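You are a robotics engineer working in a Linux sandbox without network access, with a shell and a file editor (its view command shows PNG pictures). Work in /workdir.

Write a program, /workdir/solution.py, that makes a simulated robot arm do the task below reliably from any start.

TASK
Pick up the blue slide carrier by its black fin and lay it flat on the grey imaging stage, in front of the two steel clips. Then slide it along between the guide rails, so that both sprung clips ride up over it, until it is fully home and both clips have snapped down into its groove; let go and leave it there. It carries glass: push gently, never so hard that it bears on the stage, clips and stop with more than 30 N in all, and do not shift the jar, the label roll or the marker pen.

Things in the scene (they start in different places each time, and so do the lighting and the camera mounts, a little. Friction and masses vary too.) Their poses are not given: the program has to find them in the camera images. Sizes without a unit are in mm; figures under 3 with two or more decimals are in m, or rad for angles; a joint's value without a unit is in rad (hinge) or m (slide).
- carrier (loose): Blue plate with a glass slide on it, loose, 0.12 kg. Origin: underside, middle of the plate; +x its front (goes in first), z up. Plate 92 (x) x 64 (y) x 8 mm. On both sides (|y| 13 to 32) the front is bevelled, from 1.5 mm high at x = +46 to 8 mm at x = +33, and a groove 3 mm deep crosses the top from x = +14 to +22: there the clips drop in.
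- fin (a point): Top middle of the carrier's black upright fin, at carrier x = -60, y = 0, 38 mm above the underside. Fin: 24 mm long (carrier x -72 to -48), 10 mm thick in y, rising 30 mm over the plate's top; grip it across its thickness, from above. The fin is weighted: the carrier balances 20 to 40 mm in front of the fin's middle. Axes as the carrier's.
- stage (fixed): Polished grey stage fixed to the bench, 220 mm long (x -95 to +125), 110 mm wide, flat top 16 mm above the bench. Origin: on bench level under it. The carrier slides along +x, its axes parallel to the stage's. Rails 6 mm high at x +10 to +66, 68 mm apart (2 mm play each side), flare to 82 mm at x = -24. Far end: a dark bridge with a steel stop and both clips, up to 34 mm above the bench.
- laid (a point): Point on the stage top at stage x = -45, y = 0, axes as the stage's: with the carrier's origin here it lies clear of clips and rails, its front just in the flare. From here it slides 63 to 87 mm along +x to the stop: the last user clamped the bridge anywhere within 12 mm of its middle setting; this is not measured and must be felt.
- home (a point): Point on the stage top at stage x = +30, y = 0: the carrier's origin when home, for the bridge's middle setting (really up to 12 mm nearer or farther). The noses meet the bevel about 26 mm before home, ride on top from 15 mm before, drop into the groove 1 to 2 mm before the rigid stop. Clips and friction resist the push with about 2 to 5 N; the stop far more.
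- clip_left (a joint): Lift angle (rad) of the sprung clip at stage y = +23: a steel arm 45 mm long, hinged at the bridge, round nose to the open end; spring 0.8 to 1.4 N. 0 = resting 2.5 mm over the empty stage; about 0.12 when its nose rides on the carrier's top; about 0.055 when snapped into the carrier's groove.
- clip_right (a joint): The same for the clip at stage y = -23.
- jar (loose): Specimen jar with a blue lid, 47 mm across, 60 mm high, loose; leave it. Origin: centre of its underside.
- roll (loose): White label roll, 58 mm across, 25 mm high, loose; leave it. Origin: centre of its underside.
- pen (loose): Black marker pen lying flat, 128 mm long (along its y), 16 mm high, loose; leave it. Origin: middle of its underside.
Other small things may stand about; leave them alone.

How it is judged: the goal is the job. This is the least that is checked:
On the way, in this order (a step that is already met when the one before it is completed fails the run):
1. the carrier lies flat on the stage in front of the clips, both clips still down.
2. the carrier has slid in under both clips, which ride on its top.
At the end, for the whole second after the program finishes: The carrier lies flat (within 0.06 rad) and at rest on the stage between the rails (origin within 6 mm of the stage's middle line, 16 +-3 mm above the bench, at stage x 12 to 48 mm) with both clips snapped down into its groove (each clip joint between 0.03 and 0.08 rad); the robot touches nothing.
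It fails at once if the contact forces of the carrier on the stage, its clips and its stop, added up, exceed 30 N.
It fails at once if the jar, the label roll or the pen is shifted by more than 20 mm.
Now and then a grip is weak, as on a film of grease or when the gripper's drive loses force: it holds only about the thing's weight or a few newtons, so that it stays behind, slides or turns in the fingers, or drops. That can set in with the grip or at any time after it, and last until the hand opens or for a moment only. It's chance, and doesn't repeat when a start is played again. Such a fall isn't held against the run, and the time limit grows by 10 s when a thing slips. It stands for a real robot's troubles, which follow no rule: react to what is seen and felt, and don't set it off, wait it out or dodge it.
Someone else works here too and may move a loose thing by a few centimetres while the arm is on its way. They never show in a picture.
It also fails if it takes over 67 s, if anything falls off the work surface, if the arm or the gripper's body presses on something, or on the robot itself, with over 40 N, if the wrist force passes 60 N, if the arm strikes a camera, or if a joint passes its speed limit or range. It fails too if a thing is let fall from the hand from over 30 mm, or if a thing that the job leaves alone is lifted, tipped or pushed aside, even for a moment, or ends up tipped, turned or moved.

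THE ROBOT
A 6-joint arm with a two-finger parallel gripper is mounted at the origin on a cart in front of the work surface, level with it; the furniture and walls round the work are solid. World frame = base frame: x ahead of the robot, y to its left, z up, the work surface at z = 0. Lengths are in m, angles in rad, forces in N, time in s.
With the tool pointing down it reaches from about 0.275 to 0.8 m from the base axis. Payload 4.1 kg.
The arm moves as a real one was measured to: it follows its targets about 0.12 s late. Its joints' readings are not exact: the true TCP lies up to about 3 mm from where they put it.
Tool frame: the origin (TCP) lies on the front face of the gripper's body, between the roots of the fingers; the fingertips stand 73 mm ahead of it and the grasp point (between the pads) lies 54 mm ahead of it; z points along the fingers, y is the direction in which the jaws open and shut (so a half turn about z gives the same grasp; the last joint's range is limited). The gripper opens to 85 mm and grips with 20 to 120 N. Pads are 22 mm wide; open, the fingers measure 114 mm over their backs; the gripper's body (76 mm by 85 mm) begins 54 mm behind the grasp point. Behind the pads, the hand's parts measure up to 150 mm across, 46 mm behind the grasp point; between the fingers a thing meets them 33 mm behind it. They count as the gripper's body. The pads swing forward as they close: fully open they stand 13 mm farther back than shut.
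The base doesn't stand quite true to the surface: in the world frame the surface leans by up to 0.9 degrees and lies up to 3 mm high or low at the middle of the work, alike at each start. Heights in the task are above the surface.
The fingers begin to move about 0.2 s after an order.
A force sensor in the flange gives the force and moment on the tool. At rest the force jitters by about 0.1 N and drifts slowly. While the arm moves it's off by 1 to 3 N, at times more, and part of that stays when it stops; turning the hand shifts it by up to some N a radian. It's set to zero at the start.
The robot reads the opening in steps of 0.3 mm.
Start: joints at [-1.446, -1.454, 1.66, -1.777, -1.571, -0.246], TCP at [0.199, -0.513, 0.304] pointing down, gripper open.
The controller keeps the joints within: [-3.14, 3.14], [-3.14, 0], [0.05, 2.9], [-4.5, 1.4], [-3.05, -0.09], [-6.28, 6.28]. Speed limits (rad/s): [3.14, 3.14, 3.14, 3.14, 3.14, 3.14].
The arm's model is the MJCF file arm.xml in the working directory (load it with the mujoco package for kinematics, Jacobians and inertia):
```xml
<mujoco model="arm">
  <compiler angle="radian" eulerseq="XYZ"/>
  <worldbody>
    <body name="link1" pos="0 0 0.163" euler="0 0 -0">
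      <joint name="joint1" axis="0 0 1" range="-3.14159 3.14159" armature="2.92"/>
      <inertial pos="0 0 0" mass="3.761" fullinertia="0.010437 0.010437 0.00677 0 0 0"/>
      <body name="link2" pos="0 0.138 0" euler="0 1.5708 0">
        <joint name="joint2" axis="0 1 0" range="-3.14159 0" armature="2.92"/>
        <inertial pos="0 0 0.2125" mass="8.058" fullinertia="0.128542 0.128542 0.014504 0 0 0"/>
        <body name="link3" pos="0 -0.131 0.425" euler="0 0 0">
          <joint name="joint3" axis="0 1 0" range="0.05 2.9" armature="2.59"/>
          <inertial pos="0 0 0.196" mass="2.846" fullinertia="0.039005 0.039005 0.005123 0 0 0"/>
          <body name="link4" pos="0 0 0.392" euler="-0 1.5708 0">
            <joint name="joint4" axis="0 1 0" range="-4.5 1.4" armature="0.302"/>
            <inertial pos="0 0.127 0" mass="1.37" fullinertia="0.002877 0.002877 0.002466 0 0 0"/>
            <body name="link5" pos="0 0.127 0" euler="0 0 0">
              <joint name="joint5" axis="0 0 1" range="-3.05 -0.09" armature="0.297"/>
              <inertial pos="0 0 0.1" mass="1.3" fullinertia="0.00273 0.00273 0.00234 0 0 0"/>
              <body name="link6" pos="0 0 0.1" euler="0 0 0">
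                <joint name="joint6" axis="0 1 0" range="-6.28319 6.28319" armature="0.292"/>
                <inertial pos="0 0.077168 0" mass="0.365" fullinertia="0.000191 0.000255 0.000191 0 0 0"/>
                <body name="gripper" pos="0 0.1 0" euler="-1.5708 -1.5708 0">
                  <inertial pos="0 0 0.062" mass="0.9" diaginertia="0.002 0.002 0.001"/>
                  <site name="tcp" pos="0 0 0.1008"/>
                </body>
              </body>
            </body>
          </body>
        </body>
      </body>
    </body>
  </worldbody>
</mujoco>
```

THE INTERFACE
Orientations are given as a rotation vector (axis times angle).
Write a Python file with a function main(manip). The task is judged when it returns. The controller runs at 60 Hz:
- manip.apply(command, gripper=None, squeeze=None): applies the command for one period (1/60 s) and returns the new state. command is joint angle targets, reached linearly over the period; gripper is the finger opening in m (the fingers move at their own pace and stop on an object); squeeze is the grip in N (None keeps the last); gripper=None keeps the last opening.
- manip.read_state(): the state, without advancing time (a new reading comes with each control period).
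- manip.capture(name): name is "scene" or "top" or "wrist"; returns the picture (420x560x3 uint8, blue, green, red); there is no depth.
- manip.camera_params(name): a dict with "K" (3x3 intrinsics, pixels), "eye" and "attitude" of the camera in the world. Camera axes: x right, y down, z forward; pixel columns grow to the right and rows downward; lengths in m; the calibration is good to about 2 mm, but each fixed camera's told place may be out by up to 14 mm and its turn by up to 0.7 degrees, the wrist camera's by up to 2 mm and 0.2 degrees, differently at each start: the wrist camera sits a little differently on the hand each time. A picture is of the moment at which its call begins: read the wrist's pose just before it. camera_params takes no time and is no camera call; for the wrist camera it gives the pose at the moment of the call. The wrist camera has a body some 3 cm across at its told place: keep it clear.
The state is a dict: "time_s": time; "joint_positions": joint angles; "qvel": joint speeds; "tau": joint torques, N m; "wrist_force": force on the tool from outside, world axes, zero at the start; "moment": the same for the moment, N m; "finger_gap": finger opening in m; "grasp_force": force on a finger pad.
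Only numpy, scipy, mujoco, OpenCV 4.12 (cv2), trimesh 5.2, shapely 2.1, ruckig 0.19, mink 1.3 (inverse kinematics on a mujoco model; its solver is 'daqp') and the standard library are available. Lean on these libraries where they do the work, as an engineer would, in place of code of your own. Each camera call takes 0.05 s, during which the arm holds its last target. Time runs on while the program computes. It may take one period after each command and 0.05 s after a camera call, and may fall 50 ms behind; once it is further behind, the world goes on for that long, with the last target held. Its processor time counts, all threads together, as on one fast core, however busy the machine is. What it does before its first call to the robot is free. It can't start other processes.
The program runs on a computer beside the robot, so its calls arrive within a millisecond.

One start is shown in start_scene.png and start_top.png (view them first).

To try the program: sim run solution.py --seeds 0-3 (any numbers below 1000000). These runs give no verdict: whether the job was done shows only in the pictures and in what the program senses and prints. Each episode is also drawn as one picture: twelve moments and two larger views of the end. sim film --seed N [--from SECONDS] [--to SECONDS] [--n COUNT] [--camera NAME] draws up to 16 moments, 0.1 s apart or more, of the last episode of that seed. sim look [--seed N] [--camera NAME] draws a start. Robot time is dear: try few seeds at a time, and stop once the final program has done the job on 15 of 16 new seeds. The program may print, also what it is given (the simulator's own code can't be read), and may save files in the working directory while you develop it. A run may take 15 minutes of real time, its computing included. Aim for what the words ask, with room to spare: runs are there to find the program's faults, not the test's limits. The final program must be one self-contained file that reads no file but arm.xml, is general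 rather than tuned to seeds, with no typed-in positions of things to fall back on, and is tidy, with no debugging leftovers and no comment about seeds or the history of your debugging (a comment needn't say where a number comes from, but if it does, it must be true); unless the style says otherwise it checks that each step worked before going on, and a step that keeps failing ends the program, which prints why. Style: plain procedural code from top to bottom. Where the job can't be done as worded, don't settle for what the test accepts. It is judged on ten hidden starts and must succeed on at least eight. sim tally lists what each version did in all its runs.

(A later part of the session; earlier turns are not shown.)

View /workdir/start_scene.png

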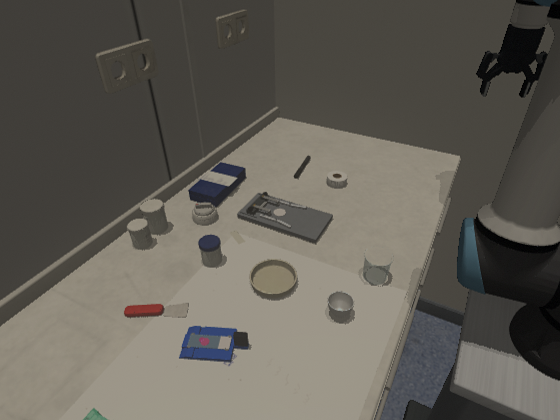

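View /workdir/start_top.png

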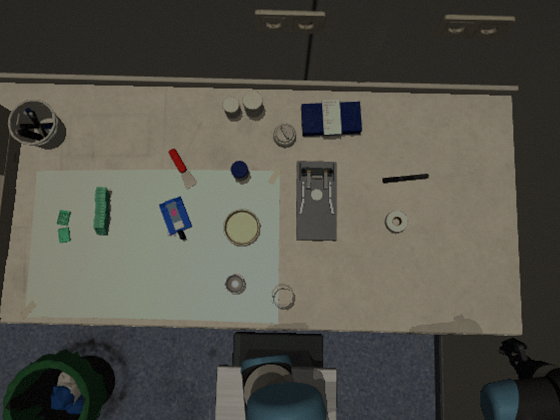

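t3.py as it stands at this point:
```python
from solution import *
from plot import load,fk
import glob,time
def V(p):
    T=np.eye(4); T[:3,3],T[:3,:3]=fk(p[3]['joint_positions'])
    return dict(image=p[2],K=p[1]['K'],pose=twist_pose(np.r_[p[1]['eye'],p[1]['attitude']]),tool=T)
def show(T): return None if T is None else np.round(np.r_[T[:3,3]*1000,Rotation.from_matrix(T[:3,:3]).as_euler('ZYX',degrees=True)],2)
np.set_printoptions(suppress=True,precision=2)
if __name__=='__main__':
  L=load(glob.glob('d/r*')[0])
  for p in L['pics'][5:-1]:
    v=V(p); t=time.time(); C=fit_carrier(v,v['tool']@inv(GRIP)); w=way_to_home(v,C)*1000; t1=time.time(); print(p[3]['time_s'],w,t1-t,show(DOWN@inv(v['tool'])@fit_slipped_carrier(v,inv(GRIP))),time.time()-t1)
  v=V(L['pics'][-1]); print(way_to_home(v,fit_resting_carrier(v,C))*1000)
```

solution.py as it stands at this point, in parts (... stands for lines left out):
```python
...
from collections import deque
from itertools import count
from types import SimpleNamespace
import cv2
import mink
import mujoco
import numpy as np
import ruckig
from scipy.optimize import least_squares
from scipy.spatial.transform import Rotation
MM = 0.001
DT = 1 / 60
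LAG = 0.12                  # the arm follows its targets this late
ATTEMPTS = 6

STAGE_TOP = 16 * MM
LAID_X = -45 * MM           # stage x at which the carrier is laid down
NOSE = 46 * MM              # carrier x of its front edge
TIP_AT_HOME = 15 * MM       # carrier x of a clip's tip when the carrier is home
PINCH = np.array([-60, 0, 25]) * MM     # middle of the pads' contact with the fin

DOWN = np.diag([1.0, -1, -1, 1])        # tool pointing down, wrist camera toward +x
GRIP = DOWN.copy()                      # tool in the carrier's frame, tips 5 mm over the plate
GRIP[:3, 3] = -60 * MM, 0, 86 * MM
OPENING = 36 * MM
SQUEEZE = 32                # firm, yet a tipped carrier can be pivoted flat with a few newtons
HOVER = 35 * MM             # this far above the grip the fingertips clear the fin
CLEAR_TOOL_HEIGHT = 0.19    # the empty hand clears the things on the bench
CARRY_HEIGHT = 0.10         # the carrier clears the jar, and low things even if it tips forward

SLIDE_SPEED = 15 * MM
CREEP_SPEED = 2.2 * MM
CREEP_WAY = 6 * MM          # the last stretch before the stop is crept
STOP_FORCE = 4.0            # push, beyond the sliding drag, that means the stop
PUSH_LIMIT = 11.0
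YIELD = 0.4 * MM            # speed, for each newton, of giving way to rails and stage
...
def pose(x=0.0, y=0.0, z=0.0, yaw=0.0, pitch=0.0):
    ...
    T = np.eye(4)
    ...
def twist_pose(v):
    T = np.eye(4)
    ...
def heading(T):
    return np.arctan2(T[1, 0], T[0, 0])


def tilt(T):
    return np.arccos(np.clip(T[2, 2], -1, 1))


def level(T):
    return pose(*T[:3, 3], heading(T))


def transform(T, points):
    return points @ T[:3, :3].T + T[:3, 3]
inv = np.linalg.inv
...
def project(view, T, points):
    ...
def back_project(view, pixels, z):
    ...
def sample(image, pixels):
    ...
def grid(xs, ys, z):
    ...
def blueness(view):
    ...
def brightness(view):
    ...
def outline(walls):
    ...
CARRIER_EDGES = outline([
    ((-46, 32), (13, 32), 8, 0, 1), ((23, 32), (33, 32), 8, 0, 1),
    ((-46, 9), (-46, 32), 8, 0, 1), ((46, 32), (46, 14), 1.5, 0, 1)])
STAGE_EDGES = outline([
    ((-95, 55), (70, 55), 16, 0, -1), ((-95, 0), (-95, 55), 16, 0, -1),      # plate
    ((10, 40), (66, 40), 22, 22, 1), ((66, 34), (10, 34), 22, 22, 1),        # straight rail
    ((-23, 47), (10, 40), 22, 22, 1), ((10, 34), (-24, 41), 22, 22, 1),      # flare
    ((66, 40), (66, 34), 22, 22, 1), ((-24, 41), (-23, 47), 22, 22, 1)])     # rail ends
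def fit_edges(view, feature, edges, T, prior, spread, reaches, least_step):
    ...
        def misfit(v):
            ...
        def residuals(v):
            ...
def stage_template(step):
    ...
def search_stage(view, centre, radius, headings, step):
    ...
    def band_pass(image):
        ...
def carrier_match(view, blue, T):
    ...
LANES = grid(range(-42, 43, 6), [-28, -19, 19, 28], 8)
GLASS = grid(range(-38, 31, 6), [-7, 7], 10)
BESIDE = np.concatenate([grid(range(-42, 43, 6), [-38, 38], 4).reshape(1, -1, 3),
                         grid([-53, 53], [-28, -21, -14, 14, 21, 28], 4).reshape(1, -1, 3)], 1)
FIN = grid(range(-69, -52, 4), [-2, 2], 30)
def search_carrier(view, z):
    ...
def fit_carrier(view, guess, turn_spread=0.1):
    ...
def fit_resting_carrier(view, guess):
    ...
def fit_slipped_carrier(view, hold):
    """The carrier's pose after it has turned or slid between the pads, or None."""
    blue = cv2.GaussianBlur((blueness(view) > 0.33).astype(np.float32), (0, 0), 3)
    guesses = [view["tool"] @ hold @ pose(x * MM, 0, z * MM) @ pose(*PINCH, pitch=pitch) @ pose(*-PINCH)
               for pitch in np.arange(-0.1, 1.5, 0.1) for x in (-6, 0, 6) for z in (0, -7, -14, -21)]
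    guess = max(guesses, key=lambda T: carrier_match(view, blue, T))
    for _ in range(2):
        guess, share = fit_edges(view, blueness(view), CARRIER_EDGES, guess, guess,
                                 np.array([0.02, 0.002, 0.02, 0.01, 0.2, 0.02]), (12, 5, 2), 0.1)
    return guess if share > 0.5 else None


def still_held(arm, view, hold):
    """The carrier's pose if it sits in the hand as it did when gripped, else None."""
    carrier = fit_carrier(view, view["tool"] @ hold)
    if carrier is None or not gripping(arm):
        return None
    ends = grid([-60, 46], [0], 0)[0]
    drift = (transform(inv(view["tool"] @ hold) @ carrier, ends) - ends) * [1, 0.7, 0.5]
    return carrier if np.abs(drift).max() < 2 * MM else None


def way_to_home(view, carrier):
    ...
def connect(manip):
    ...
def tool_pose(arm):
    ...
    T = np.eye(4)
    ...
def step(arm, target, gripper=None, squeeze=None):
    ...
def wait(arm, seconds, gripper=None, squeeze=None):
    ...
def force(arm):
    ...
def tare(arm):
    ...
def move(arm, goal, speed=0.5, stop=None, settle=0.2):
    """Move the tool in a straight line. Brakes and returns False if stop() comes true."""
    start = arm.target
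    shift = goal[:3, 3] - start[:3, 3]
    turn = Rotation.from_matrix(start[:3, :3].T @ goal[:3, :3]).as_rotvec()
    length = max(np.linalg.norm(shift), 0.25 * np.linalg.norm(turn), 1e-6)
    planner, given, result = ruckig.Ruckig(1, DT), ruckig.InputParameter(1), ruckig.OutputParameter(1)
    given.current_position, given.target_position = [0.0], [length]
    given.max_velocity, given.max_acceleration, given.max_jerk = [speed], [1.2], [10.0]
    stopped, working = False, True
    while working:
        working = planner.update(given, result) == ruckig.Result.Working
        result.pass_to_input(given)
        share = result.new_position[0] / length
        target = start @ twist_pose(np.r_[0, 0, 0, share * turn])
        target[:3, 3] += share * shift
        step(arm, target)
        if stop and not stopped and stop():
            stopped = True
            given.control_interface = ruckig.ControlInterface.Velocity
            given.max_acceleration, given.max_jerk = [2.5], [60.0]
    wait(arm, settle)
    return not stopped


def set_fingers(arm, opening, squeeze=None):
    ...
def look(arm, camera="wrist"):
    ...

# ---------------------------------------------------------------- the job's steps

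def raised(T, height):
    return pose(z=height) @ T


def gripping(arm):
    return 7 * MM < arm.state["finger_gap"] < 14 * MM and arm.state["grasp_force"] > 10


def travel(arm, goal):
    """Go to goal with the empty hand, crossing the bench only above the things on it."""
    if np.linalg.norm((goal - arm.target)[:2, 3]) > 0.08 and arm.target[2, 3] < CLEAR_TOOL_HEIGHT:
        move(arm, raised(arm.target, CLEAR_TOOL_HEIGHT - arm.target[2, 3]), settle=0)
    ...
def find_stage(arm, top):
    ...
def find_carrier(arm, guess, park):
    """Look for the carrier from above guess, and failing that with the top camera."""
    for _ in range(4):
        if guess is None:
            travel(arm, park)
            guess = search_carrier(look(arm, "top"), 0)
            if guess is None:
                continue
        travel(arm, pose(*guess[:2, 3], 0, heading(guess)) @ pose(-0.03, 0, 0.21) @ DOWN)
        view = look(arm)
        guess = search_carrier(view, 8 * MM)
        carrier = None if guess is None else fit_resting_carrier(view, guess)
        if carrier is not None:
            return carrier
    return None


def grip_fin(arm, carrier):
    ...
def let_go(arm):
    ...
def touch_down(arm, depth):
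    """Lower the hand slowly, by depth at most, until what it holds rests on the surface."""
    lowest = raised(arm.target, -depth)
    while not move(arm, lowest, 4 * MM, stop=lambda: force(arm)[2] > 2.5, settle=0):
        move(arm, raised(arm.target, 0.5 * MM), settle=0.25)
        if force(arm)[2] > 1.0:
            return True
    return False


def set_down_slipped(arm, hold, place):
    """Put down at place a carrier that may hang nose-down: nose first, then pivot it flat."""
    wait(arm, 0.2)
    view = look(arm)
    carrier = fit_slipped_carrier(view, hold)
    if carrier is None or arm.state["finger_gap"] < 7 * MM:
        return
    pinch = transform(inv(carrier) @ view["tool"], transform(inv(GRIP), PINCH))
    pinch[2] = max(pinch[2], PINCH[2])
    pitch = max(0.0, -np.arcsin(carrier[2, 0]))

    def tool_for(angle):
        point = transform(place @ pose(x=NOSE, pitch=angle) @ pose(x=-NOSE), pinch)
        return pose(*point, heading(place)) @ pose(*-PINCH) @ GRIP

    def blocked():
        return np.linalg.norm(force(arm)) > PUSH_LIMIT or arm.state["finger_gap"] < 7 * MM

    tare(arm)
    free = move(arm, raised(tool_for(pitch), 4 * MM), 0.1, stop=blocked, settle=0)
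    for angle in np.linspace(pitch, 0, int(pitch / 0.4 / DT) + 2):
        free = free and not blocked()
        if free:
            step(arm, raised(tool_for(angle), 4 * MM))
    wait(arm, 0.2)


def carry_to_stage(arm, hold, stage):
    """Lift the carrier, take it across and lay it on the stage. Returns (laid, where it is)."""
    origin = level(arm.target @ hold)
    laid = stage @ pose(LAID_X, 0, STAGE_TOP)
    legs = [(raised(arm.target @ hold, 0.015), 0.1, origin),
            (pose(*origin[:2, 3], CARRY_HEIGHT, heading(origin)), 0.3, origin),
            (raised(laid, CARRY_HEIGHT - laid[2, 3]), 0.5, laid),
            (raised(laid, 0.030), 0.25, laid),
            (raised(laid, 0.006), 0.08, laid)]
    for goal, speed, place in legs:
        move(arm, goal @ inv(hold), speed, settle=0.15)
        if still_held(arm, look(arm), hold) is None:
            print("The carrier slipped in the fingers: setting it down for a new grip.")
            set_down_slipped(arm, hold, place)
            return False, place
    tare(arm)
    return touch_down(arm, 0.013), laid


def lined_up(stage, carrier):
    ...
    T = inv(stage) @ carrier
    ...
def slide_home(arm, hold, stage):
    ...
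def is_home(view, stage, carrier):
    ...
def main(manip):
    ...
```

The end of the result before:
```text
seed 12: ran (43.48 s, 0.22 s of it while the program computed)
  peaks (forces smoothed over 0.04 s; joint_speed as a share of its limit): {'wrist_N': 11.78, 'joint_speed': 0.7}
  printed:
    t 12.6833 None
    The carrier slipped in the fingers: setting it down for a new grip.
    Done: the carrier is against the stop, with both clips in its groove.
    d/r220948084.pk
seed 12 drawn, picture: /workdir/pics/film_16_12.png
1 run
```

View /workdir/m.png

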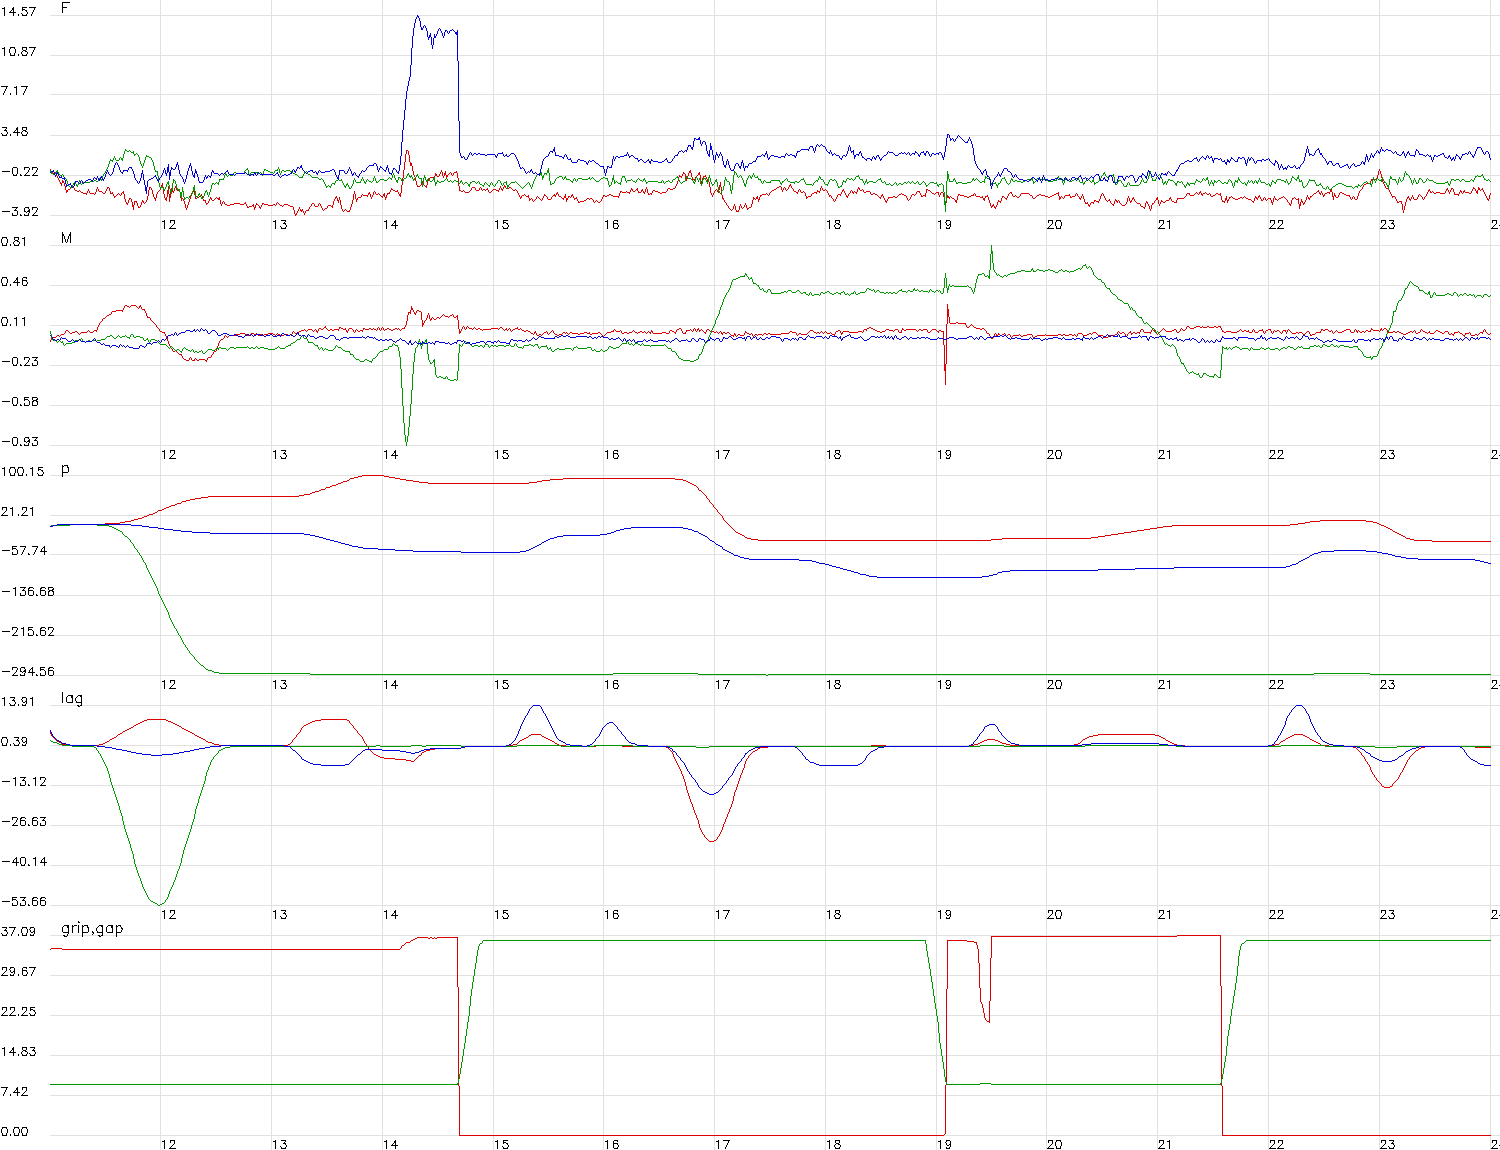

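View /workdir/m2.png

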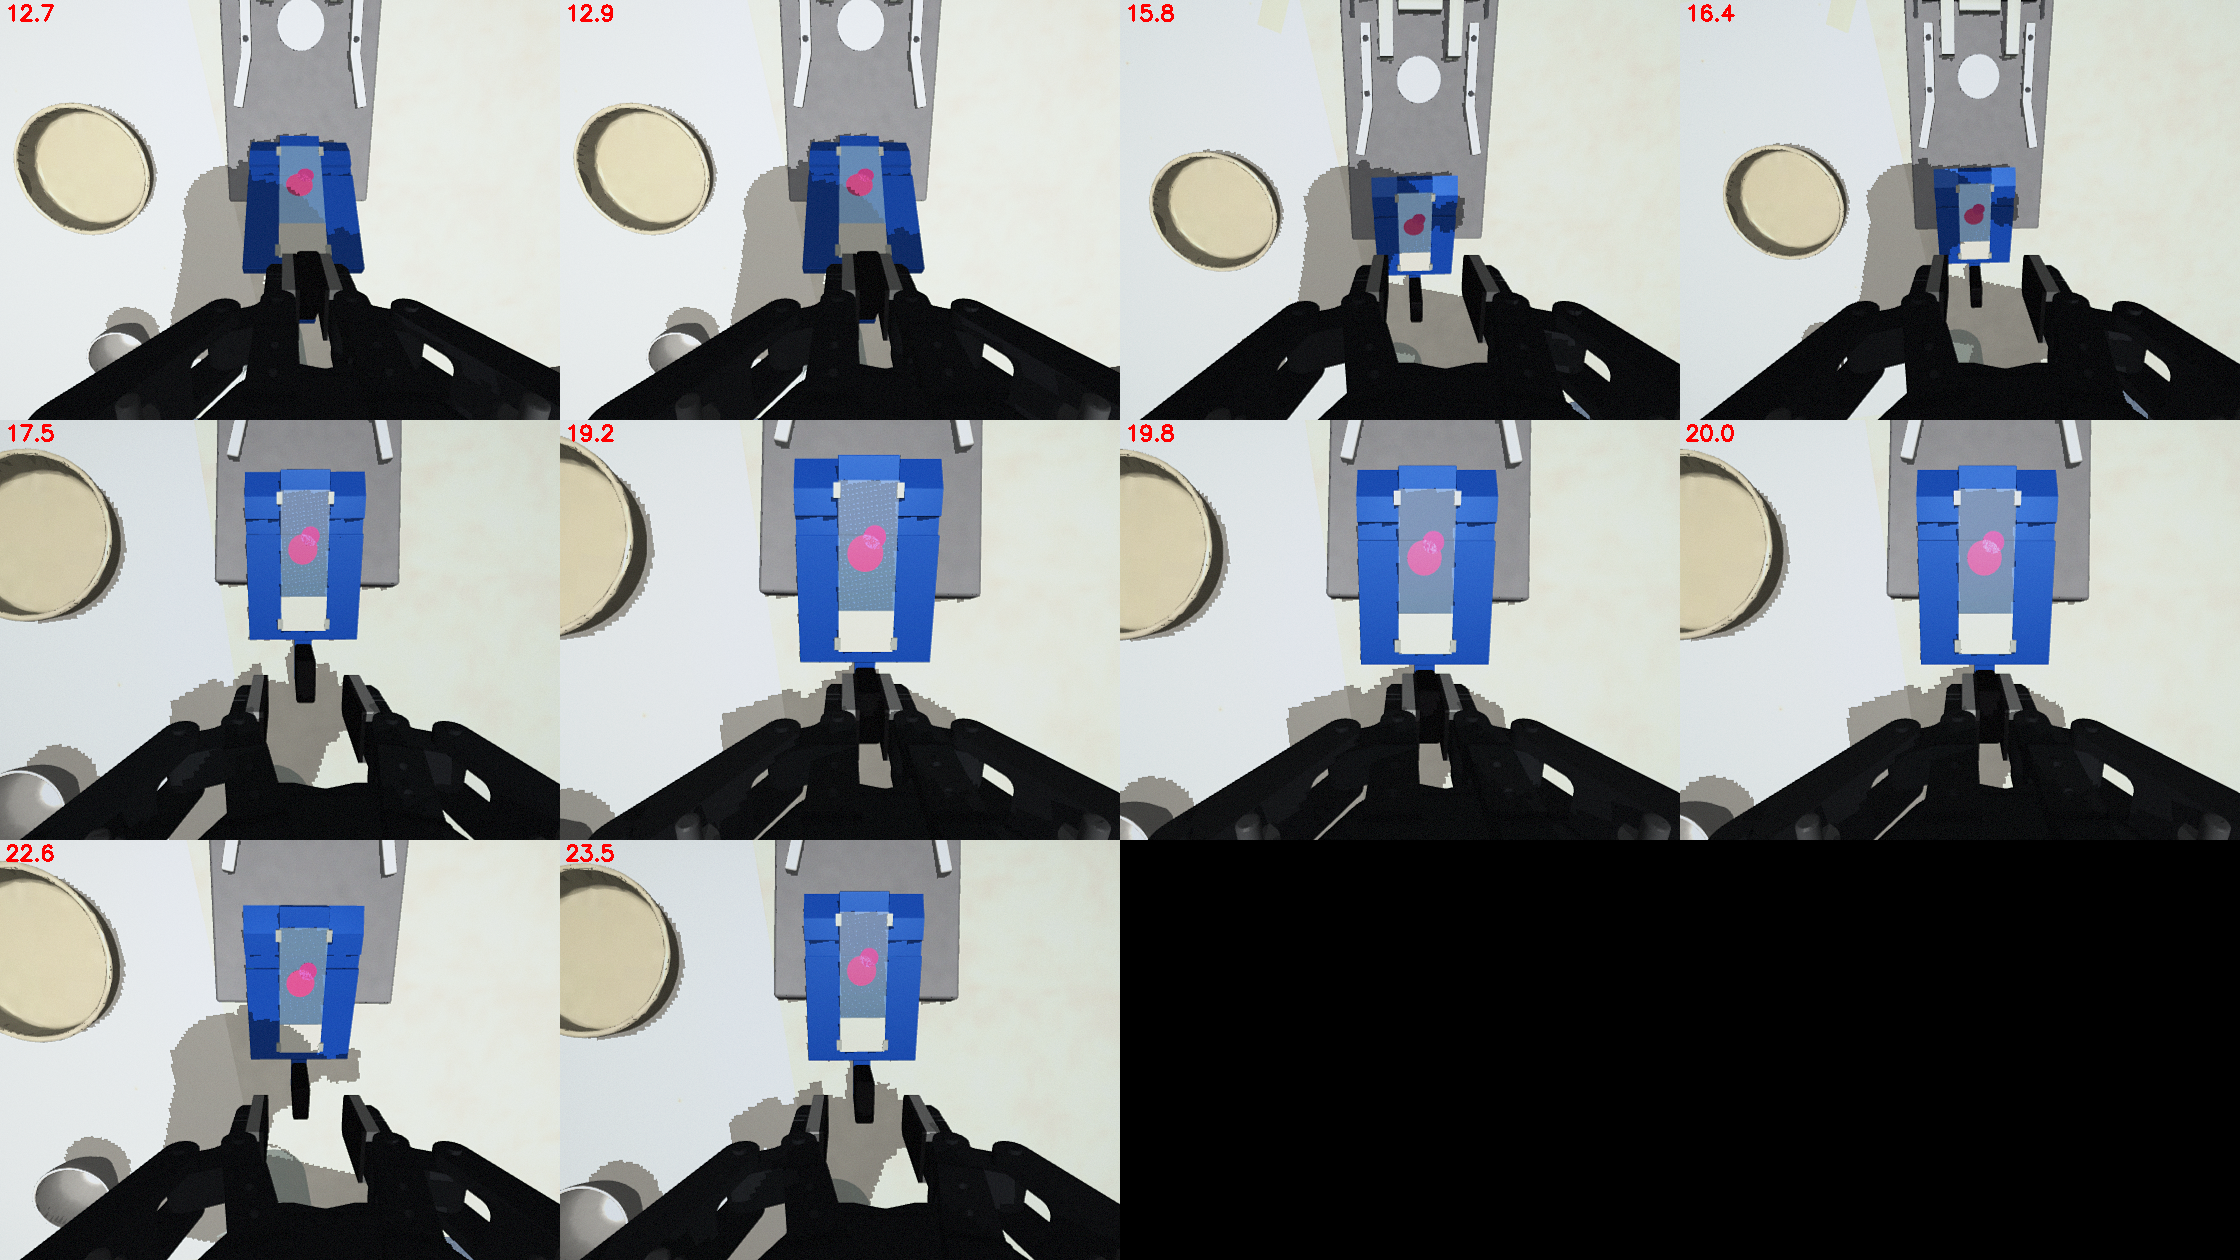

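```bash
cd /workdir; python - <<'E'
s=open('solution.py').read()
a=s.index('def set_down_slipped'); b=s.index('def carry_to_stage')
s=s[:a]+'''def set_down_slipped(arm, hold, place):
    """Put down at place a carrier that may hang nose-down: nose first, then the tail.

    The hand tilts back as the tail comes down, so a grip that is firm again needs no force.
    What is left beyond HAND_TILT pivots between the pads.
    """
    def blocked():
        return np.linalg.norm(force(arm)) > PUSH_LIMIT or not fin_between_pads(arm)

    for _ in range(3):
        if not fin_between_pads(arm):
            return
        view = look(arm)
        carrier = fit_slipped_carrier(view, hold)
        if transform(inv(place) @ carrier, ENDS)[:, 2].max() < 6 * MM:
            return
        tool = inv(carrier) @ view["tool"]
        pinch = transform(tool @ inv(GRIP), PINCH)
        tipped, pitch = nose_down(inv(tool @ DOWN)), nose_down(inv(place) @ carrier)
        path = [place @ pose(NOSE, 0, 4 * MM, pitch=angle) @ pose(-NOSE)
                @ pose(*pinch, pitch=max(0, tipped - angle - HAND_TILT)) @ pose(*-pinch) @ tool
                for angle in np.linspace(pitch, 0, int(abs(pitch) / 0.5 / DT) + 2)]
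        tare(arm)
        move(arm, path[0], 0.12, stop=blocked, settle=0)
        while path and not blocked():
            step(arm, path.pop(0))
        if path:
            move(arm, raised(arm.target, 8 * MM))
        else:
            wait(arm, 0.2)
            tare(arm)
            touch_down(arm, 6 * MM)


'''+s[b:]
s=s.replace('''def gripping(arm):
    return 7 * MM < arm.state["finger_gap"] < 14 * MM and arm.state["grasp_force"] > 10
''','''def fin_between_pads(arm):
    return 6 * MM < arm.state["finger_gap"] < 14 * MM


def gripping(arm):
    return fin_between_pads(arm) and arm.state["grasp_force"] > 10
''')
s=s.replace('''def level(T):''','''def nose_down(T):
    return np.arctan2(-T[2, 0], T[2, 2])


def level(T):''')
s=s.replace("between the pads, or None.","between the pads.").replace("guess, share = fit_edges(view, blueness(view), CARRIER_EDGES, guess, guess,\n                                 np","guess, _ = fit_edges(view, blueness(view), CARRIER_EDGES, guess, guess,\n                             np").replace("return guess if share > 0.5 else None","return guess")
s=s.replace('''    ends = grid([-60, 46], [0], 0)[0]
''','').replace("carrier, ends) - ends)","carrier, ENDS) - ENDS)")
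s=s.replace("PINCH = np","ENDS = np.array([[-60, 0, 0], [46, 0, 0]]) * MM    # the carrier's underside at fin and nose\nPINCH = np")
s=s.replace("SQUEEZE = 32                # firm, yet a tipped carrier can be pivoted flat with a few newtons\n","SQUEEZE = 32\nHAND_TILT = 0.7             # the most the hand leans back to level a tipped carrier\n")
s=s.replace('''    origin = level(arm.target @ hold)
''','''    origin = arm.target @ hold
''').replace("(raised(arm.target @ hold, 0.015), 0.1, origin)","(raised(origin, 0.015), 0.1, origin)")
open('solution.py','w').write(s)
E
cat solution.py h_tilt.py wrap.py > dev.py; sim run dev.py --seeds 12;  python plot.py last 11 24
(cat solution.py; echo DROPY=0.17; cat h_drop.py wrap.py) > dev2.py; sim run dev2.py --seeds 13-14; sim film --seed 13 --from 8 --to 20 --n 16;  sim film --seed 12 --from 12.5 --to 20 --n 12
```

View /workdir/m.png

```text
seed 12: ran (33.92 s, 0.17 s of it while the program computed)
  peaks (forces smoothed over 0.04 s; joint_speed as a share of its limit): {'wrist_N': 9.55, 'joint_speed': 0.7}
  printed:
    t 12.6833 None
    Done: the carrier is against the stop, with both clips in its groove.
    d/r221068270.pk
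seed 12 drawn, picture: /workdir/pics/film_17_12.png
1 run
seed 13: ran (15.13 s, 0.1 s of it while the program computed)
  peaks (forces smoothed over 0.04 s; joint_speed as a share of its limit): {'wrist_N': 5.05, 'joint_speed': 0.35}; upsets: ['carrier was moved 32 mm at 2.8 s']
  printed:
    drop 8.1667
    The carrier slipped in the fingers: setting it down for a new grip.
    Giving up: the carrier is nowhere to be seen fin-up.
    d/r221100346.pk
seed 14: ran (15.41 s, 0.14 s of it while the program computed)
  peaks (forces smoothed over 0.04 s; joint_speed as a share of its limit): {'wrist_N': 4.52, 'joint_speed': 0.41}
  printed:
    drop 8.4083
    The carrier slipped in the fingers: setting it down for a new grip.
    Giving up: the carrier is nowhere to be seen fin-up.
    d/r221099404.pk
seed 13 drawn, picture: /workdir/pics/film_19_13.png
seed 14 drawn, picture: /workdir/pics/film_19_14.png
2 run
picture: /workdir/pics/part_0_13.png
picture: /workdir/pics/part_1_12.png
```

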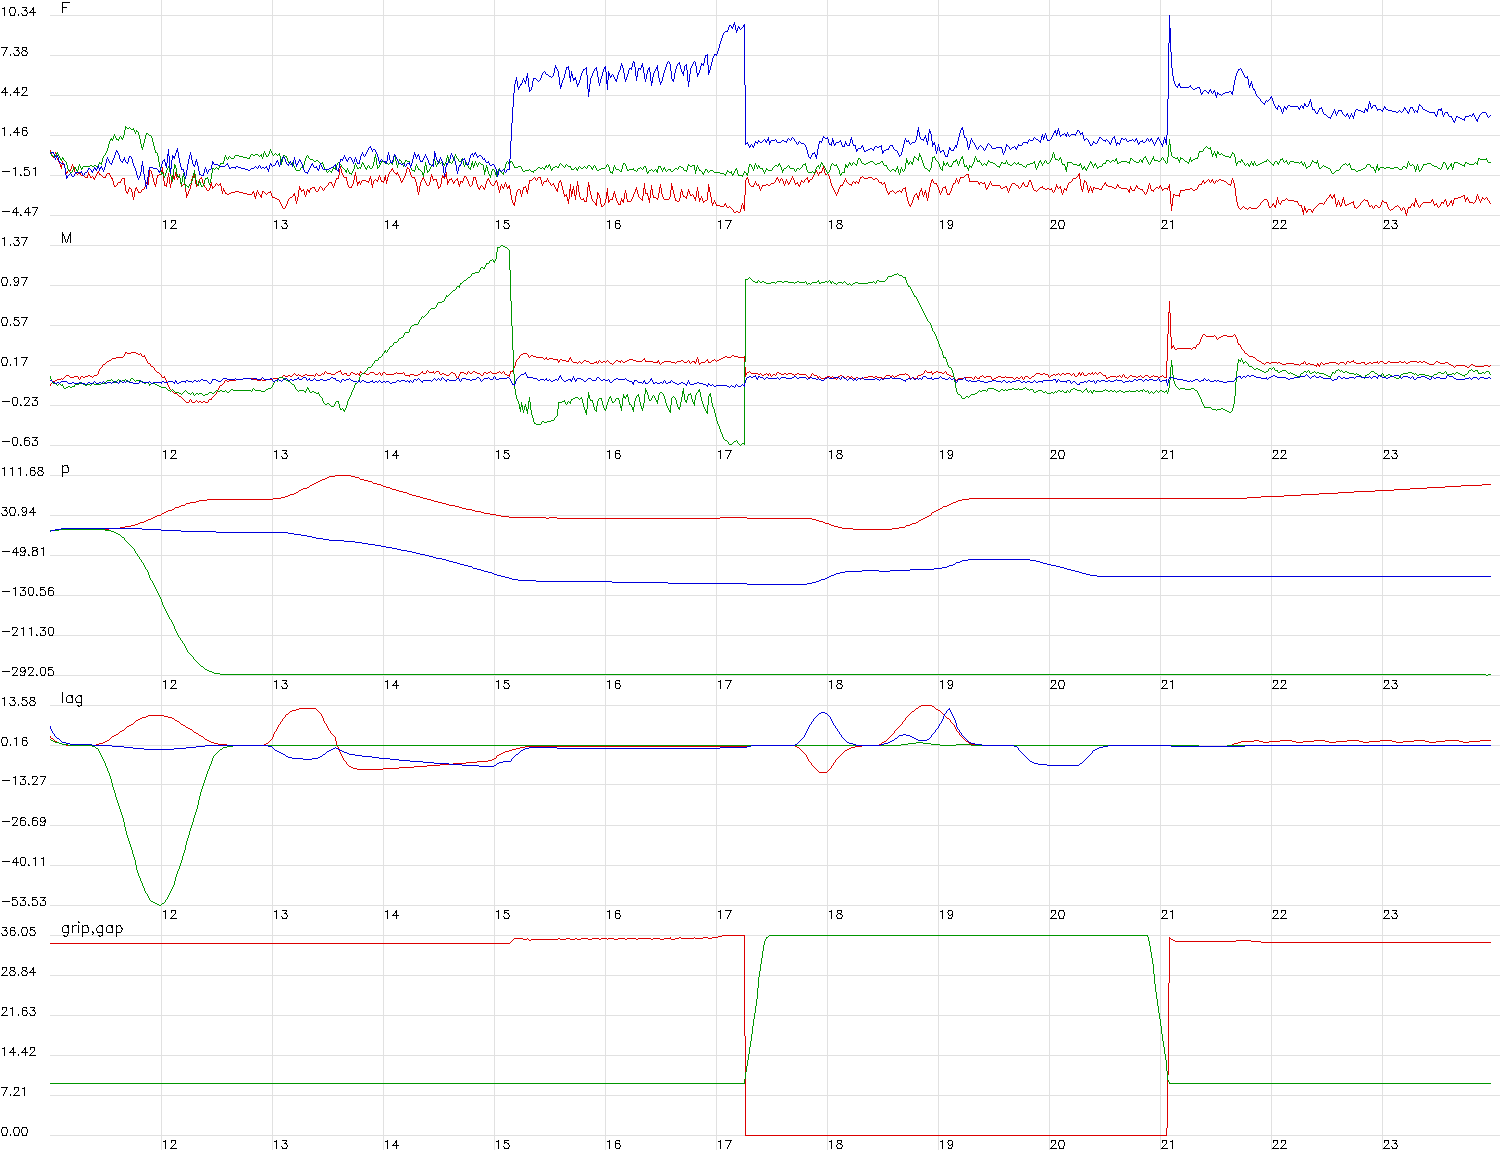

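View /workdir/pics/film_19_13.png

View /workdir/pics/film_19_14.png

View /workdir/pics/part_1_12.png

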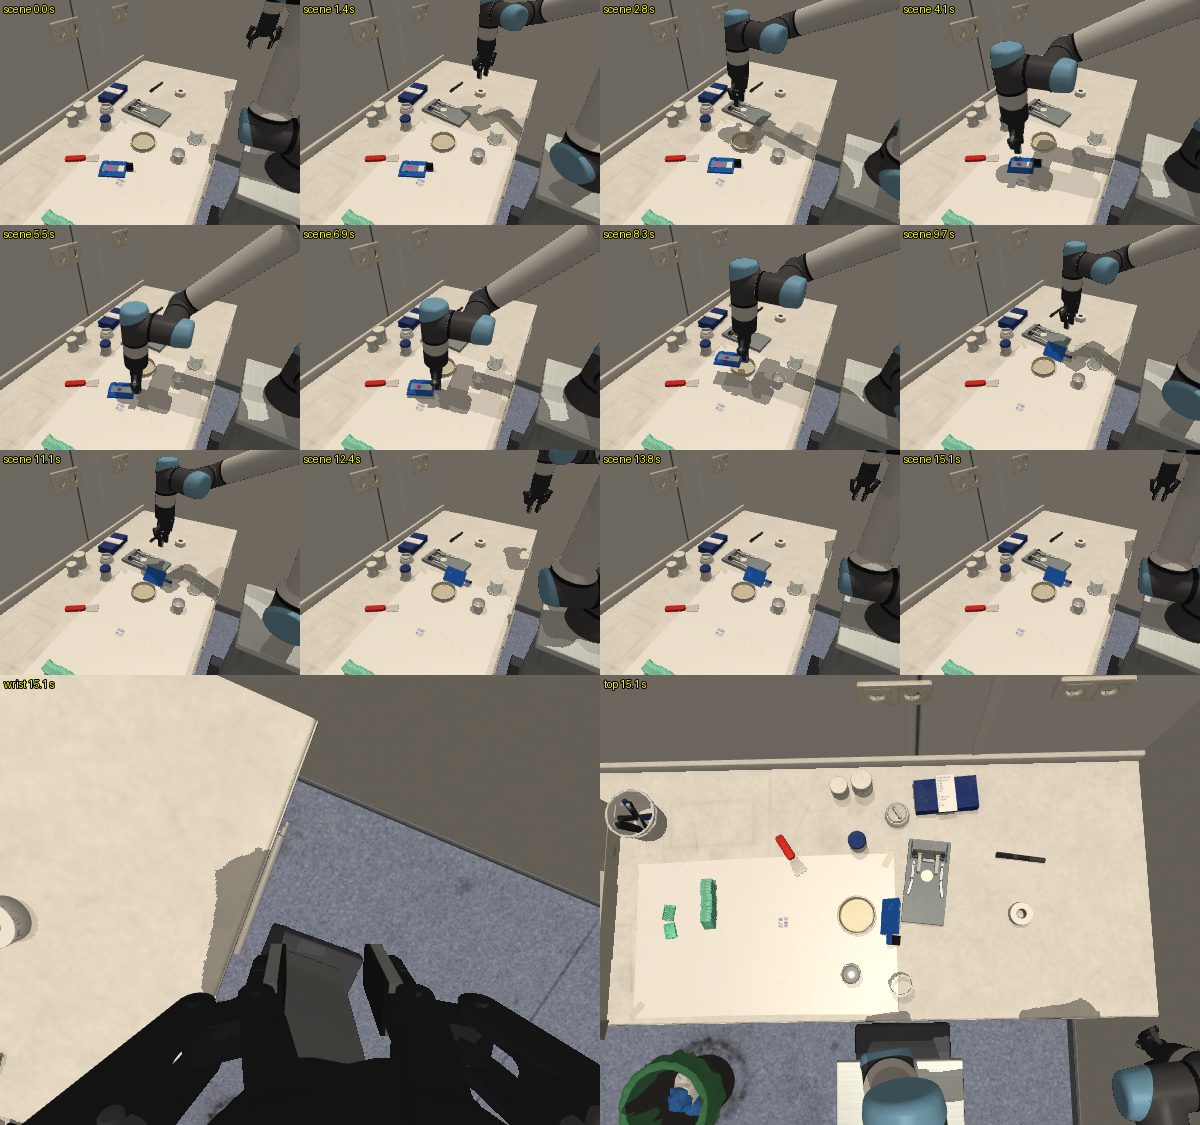

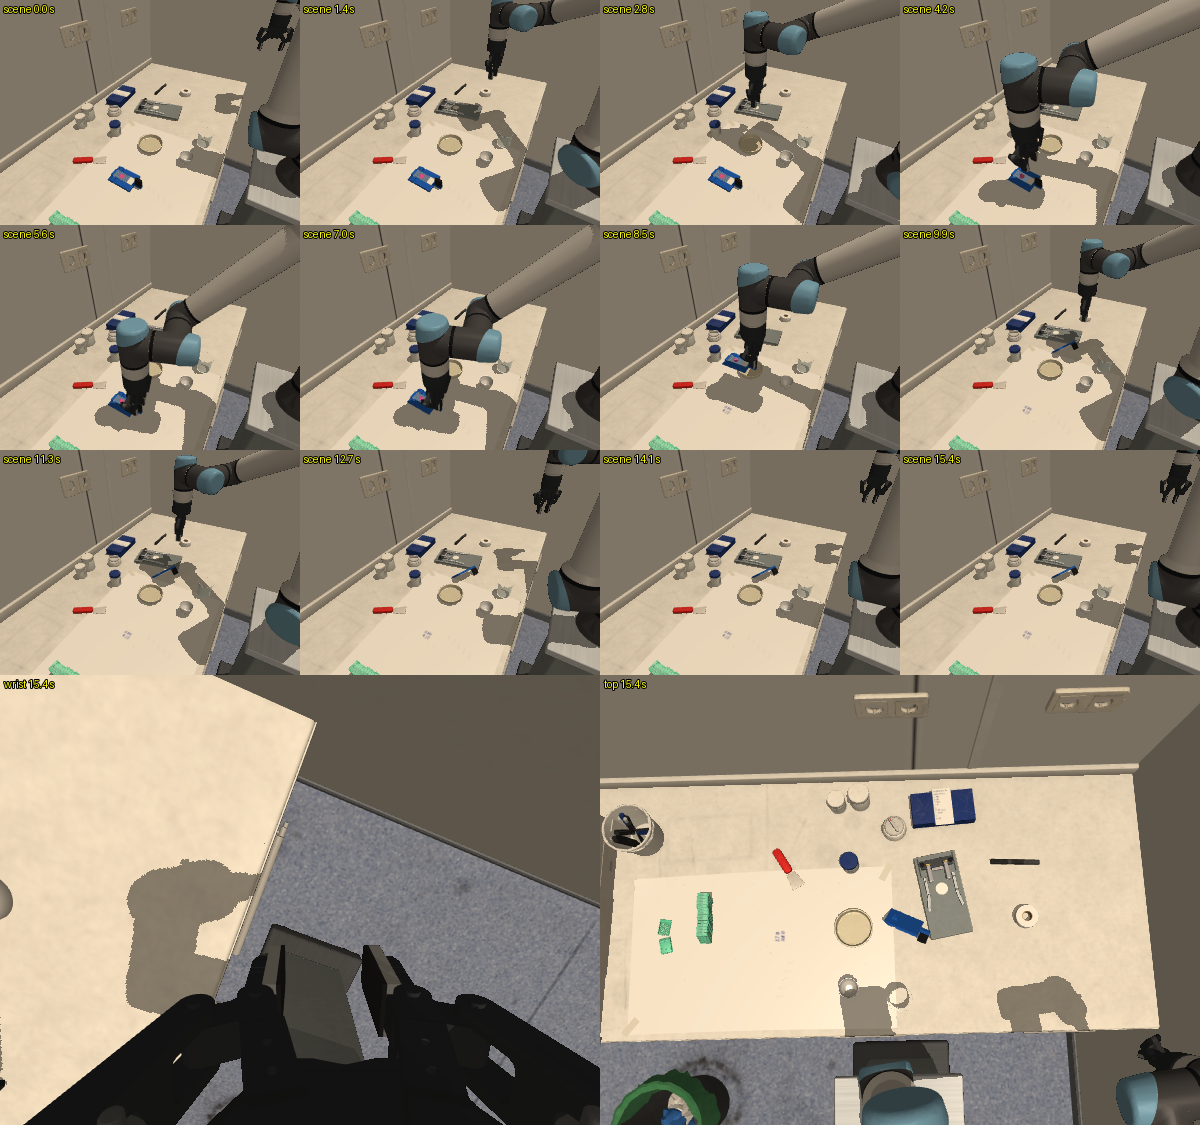

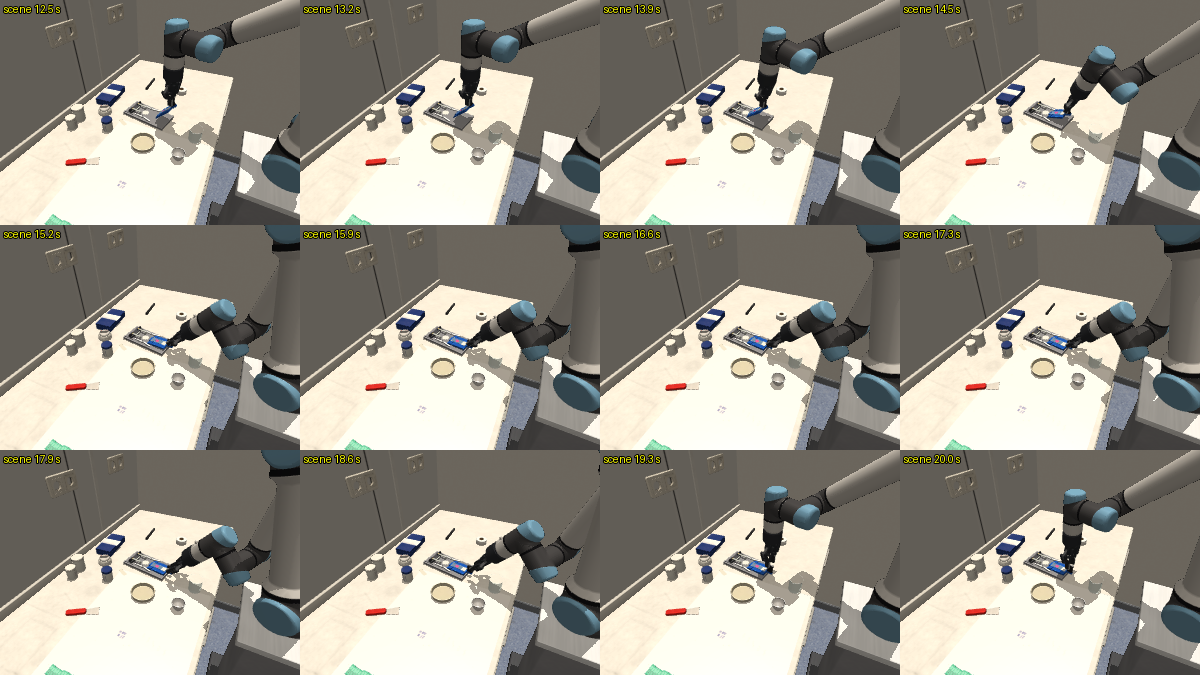

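```bash
cd /workdir; python - <<'E'
s=open('solution.py').read()
s=s.replace('''    while not move(arm, lowest, 4 * MM, stop=lambda: force(arm)[2] > 2.5, settle=0):
        move(arm, raised(arm.target, 0.5 * MM), settle=0.25)
''','''    for _ in range(4):
        if move(arm, lowest, 4 * MM, stop=lambda: force(arm)[2] > 2.5, settle=0):
            break
        move(arm, raised(arm.target, 0.4 * MM), settle=0.25)
''').replace("0.25 * np.linalg.norm(turn)","0.45 * np.linalg.norm(turn)").replace("CARRY_HEIGHT = 0.10  ","CARRY_HEIGHT = 0.105 ")
open('solution.py','w').write(s)
E
cat > t4.py <<'E'
from t3 import *
import os
for f in sorted(glob.glob('d/r*'),key=os.path.getmtime):
    L=load(f); P=L['pics']; top=V(P[0]); S,s0=search_stage(top,(0.55,0),400,np.radians(np.arange(-180,180,6)),4)
    s1=max(search_stage(top,(0.55,0),400,np.radians(np.arange(90,270,6)),4)[1],0)
    v=V(P[1]); S,s2=search_stage(v,S[:2,3],50,heading(S)+np.radians(np.arange(-8,9,2)),2)
    S,sh=fit_edges(v,brightness(v),STAGE_EDGES,S,S,np.array([1,1,.01,.003,.003,1]),(4,3,2),.08)
    C=search_carrier(top,0); tb=np.percentile(sample(blueness(top),project(top,C,LANES)),50)
    lo=[];sh2=[];dr=[];H=None;ys=[]
    for p in P[2:]:
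        if p[0]!='wrist' or p[3]['grasp_force']<10: H=None; continue
        v=V(p)
        if H is None:
            C=fit_resting_carrier(v,v['tool']@inv(GRIP))
            if C is None: continue
            H=inv(v['tool'])@C; continue
        g=v['tool']@H; C,s=fit_edges(v,blueness(v),CARRIER_EDGES,g,g,np.array([.03,.03,.02,.1,.1,.3]),(9,3,2),.1)
        d=np.abs((transform(inv(g)@C,ENDS)-ENDS)*[1,.7,.5]).max()*1e3
        if d<3: sh2.append(s); dr.append(d); lo.append(sample(blueness(v),project(v,C,grid(range(-40,10),[-23,23],9))).min()); ys=show(inv(level(S))@C)
    print(f[-9:],'stage %.2f/%.2f %.2f sh %.2f'%(s0,s1,s2,sh),'topblue %.2f lane %.2f share %.2f drift %.2f'%(tb,min(lo),min(sh2),max(dr)),ys)
E
python t4.py
cat > h_mix.py <<'E'

_step=step; _n=[0,0]
def step(arm,target,gripper=None,squeeze=None):
    if _n[0]==0 and gripping(arm) and target[2,3]>.15: _n[0]=1; gripper=.014; print('drop',arm.state['time_s'])
    elif 0<_n[0]<25:
        _n[0]+=1
        if _n[0]==25: gripper=0.0
    if _n[1]==0 and gripping(arm) and target[1,3]<0 and target[2,3]<.11 and force(arm)[0]<-2.8: _n[1]=1; gripper=.0125; print('loose',arm.state['time_s'])
    elif 0<_n[1]<16:
        _n[1]+=1
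        if _n[1]==16: gripper=0.0
    _step(arm,target,gripper,squeeze)
E
cat solution.py h_mix.py wrap.py > dev2.py; sim run dev2.py --seeds 15-16; python plot.py last 5 60
```

View /workdir/m.png

```text
372695.pk stage 0.84/0.59 0.69 sh 0.80 topblue 0.63 lane 0.44 share 0.91 drift 1.08 [25.24 -0.01 17.33  0.03 -1.22  0.38]
656433.pk stage 0.70/0.47 0.38 sh 0.86 topblue 0.53 lane 0.47 share 0.85 drift 1.05 [19.32  0.01 16.79  0.02 -1.34  0.2 ]
660601.pk stage 0.69/0.50 0.45 sh 0.92 topblue 0.60 lane 0.53 share 0.85 drift 0.91 [18.08 -0.01 16.28  0.04 -0.95  0.06]
664441.pk stage 0.70/0.51 0.54 sh 0.93 topblue 0.61 lane 0.46 share 0.85 drift 0.93 [31.8   0.   15.99 -0.04 -1.15  0.32]
667603.pk stage 0.70/0.48 0.50 sh 0.79 topblue 0.54 lane 0.53 share 0.85 drift 0.79 [30.89  0.08 14.67  0.06 -0.74  0.14]
739590.pk stage 0.78/0.53 0.51 sh 0.91 topblue 0.63 lane 0.59 share 0.85 drift 0.85 [24.22  0.01 16.14 -0.02 -0.95  0.09]
747709.pk stage 0.67/0.53 0.58 sh 0.92 topblue 0.55 lane 0.51 share 0.89 drift 1.01 [37.56 -0.03 16.06  0.03 -0.52  0.12]
752591.pk stage 0.64/0.51 0.50 sh 0.93 topblue 0.48 lane 0.58 share 0.85 drift 0.79 [40.62 -0.01 15.54  0.01 -0.82  0.4 ]
757602.pk stage 0.70/0.52 0.56 sh 0.87 topblue 0.57 lane 0.45 share 0.85 drift 0.82 [33.29 -0.06 16.05  0.01 -0.76  0.11]
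783161.pk stage 0.84/0.57 0.56 sh 0.91 topblue 0.40 lane 0.49 share 0.85 drift 0.78 [29.58  0.02 16.12  0.04 -1.03  0.25]
805838.pk stage 0.67/0.44 0.51 sh 0.98 topblue 0.65 lane 0.63 share 0.89 drift 0.82 [20.91  0.03 15.89  0.04 -0.68 -0.08]
948084.pk stage 0.68/0.48 0.42 sh 0.88 topblue 0.60 lane 0.00 share 0.00 drift 0.50 [25.41  0.03 16.95 -0.02 -0.42 -0.62]
068270.pk stage 0.68/0.48 0.42 sh 0.88 topblue 0.60 lane 0.00 share 0.00 drift 0.61 [25.53  0.   16.31 -0.01 -1.26  0.34]
099404.pk stage 0.78/0.54 0.50 sh 0.88 topblue 0.64 lane 0.37 share 1.00 drift 0.19 [ 10.62 417.49 104.03 -12.24  -0.34   0.92]
100346.pk stage 0.73/0.53 0.48 sh 0.85 topblue 0.43 lane 0.47 share 1.00 drift 0.55 [-91.07 306.68 101.88  30.33  -1.08   0.47]
seed 15: ran (38.24 s, 0.21 s of it while the program computed)
  peaks (forces smoothed over 0.04 s; joint_speed as a share of its limit): {'wrist_N': 9.06, 'joint_speed': 0.45}
  printed:
    drop 7.325
    The carrier slipped in the fingers: setting it down for a new grip.
    loose 24.675
    The carrier slipped in the fingers while sliding.
    Done: the carrier is against the stop, with both clips in its groove.
    d/r221293110.pk
seed 16: ran (47.03 s, 0.17 s of it while the program computed)
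  peaks (forces smoothed over 0.04 s; joint_speed as a share of its limit): {'wrist_N': 9.72, 'joint_speed': 0.46}; upsets: ['carrier was moved 20 mm at 2.9 s']
  printed:
    The carrier slipped in the fingers: setting it down for a new grip.
    drop 14.025
    The carrier slipped in the fingers: setting it down for a new grip.
    loose 30.4083
    The carrier slipped in the fingers while sliding.
    The carrier slipped in the fingers while sliding.
    Done: the carrier is against the stop, with both clips in its groove.
    d/r221294761.pk
seed 15 drawn, picture: /workdir/pics/film_21_15.png
seed 16 drawn, picture: /workdir/pics/film_21_16.png
2 run
```

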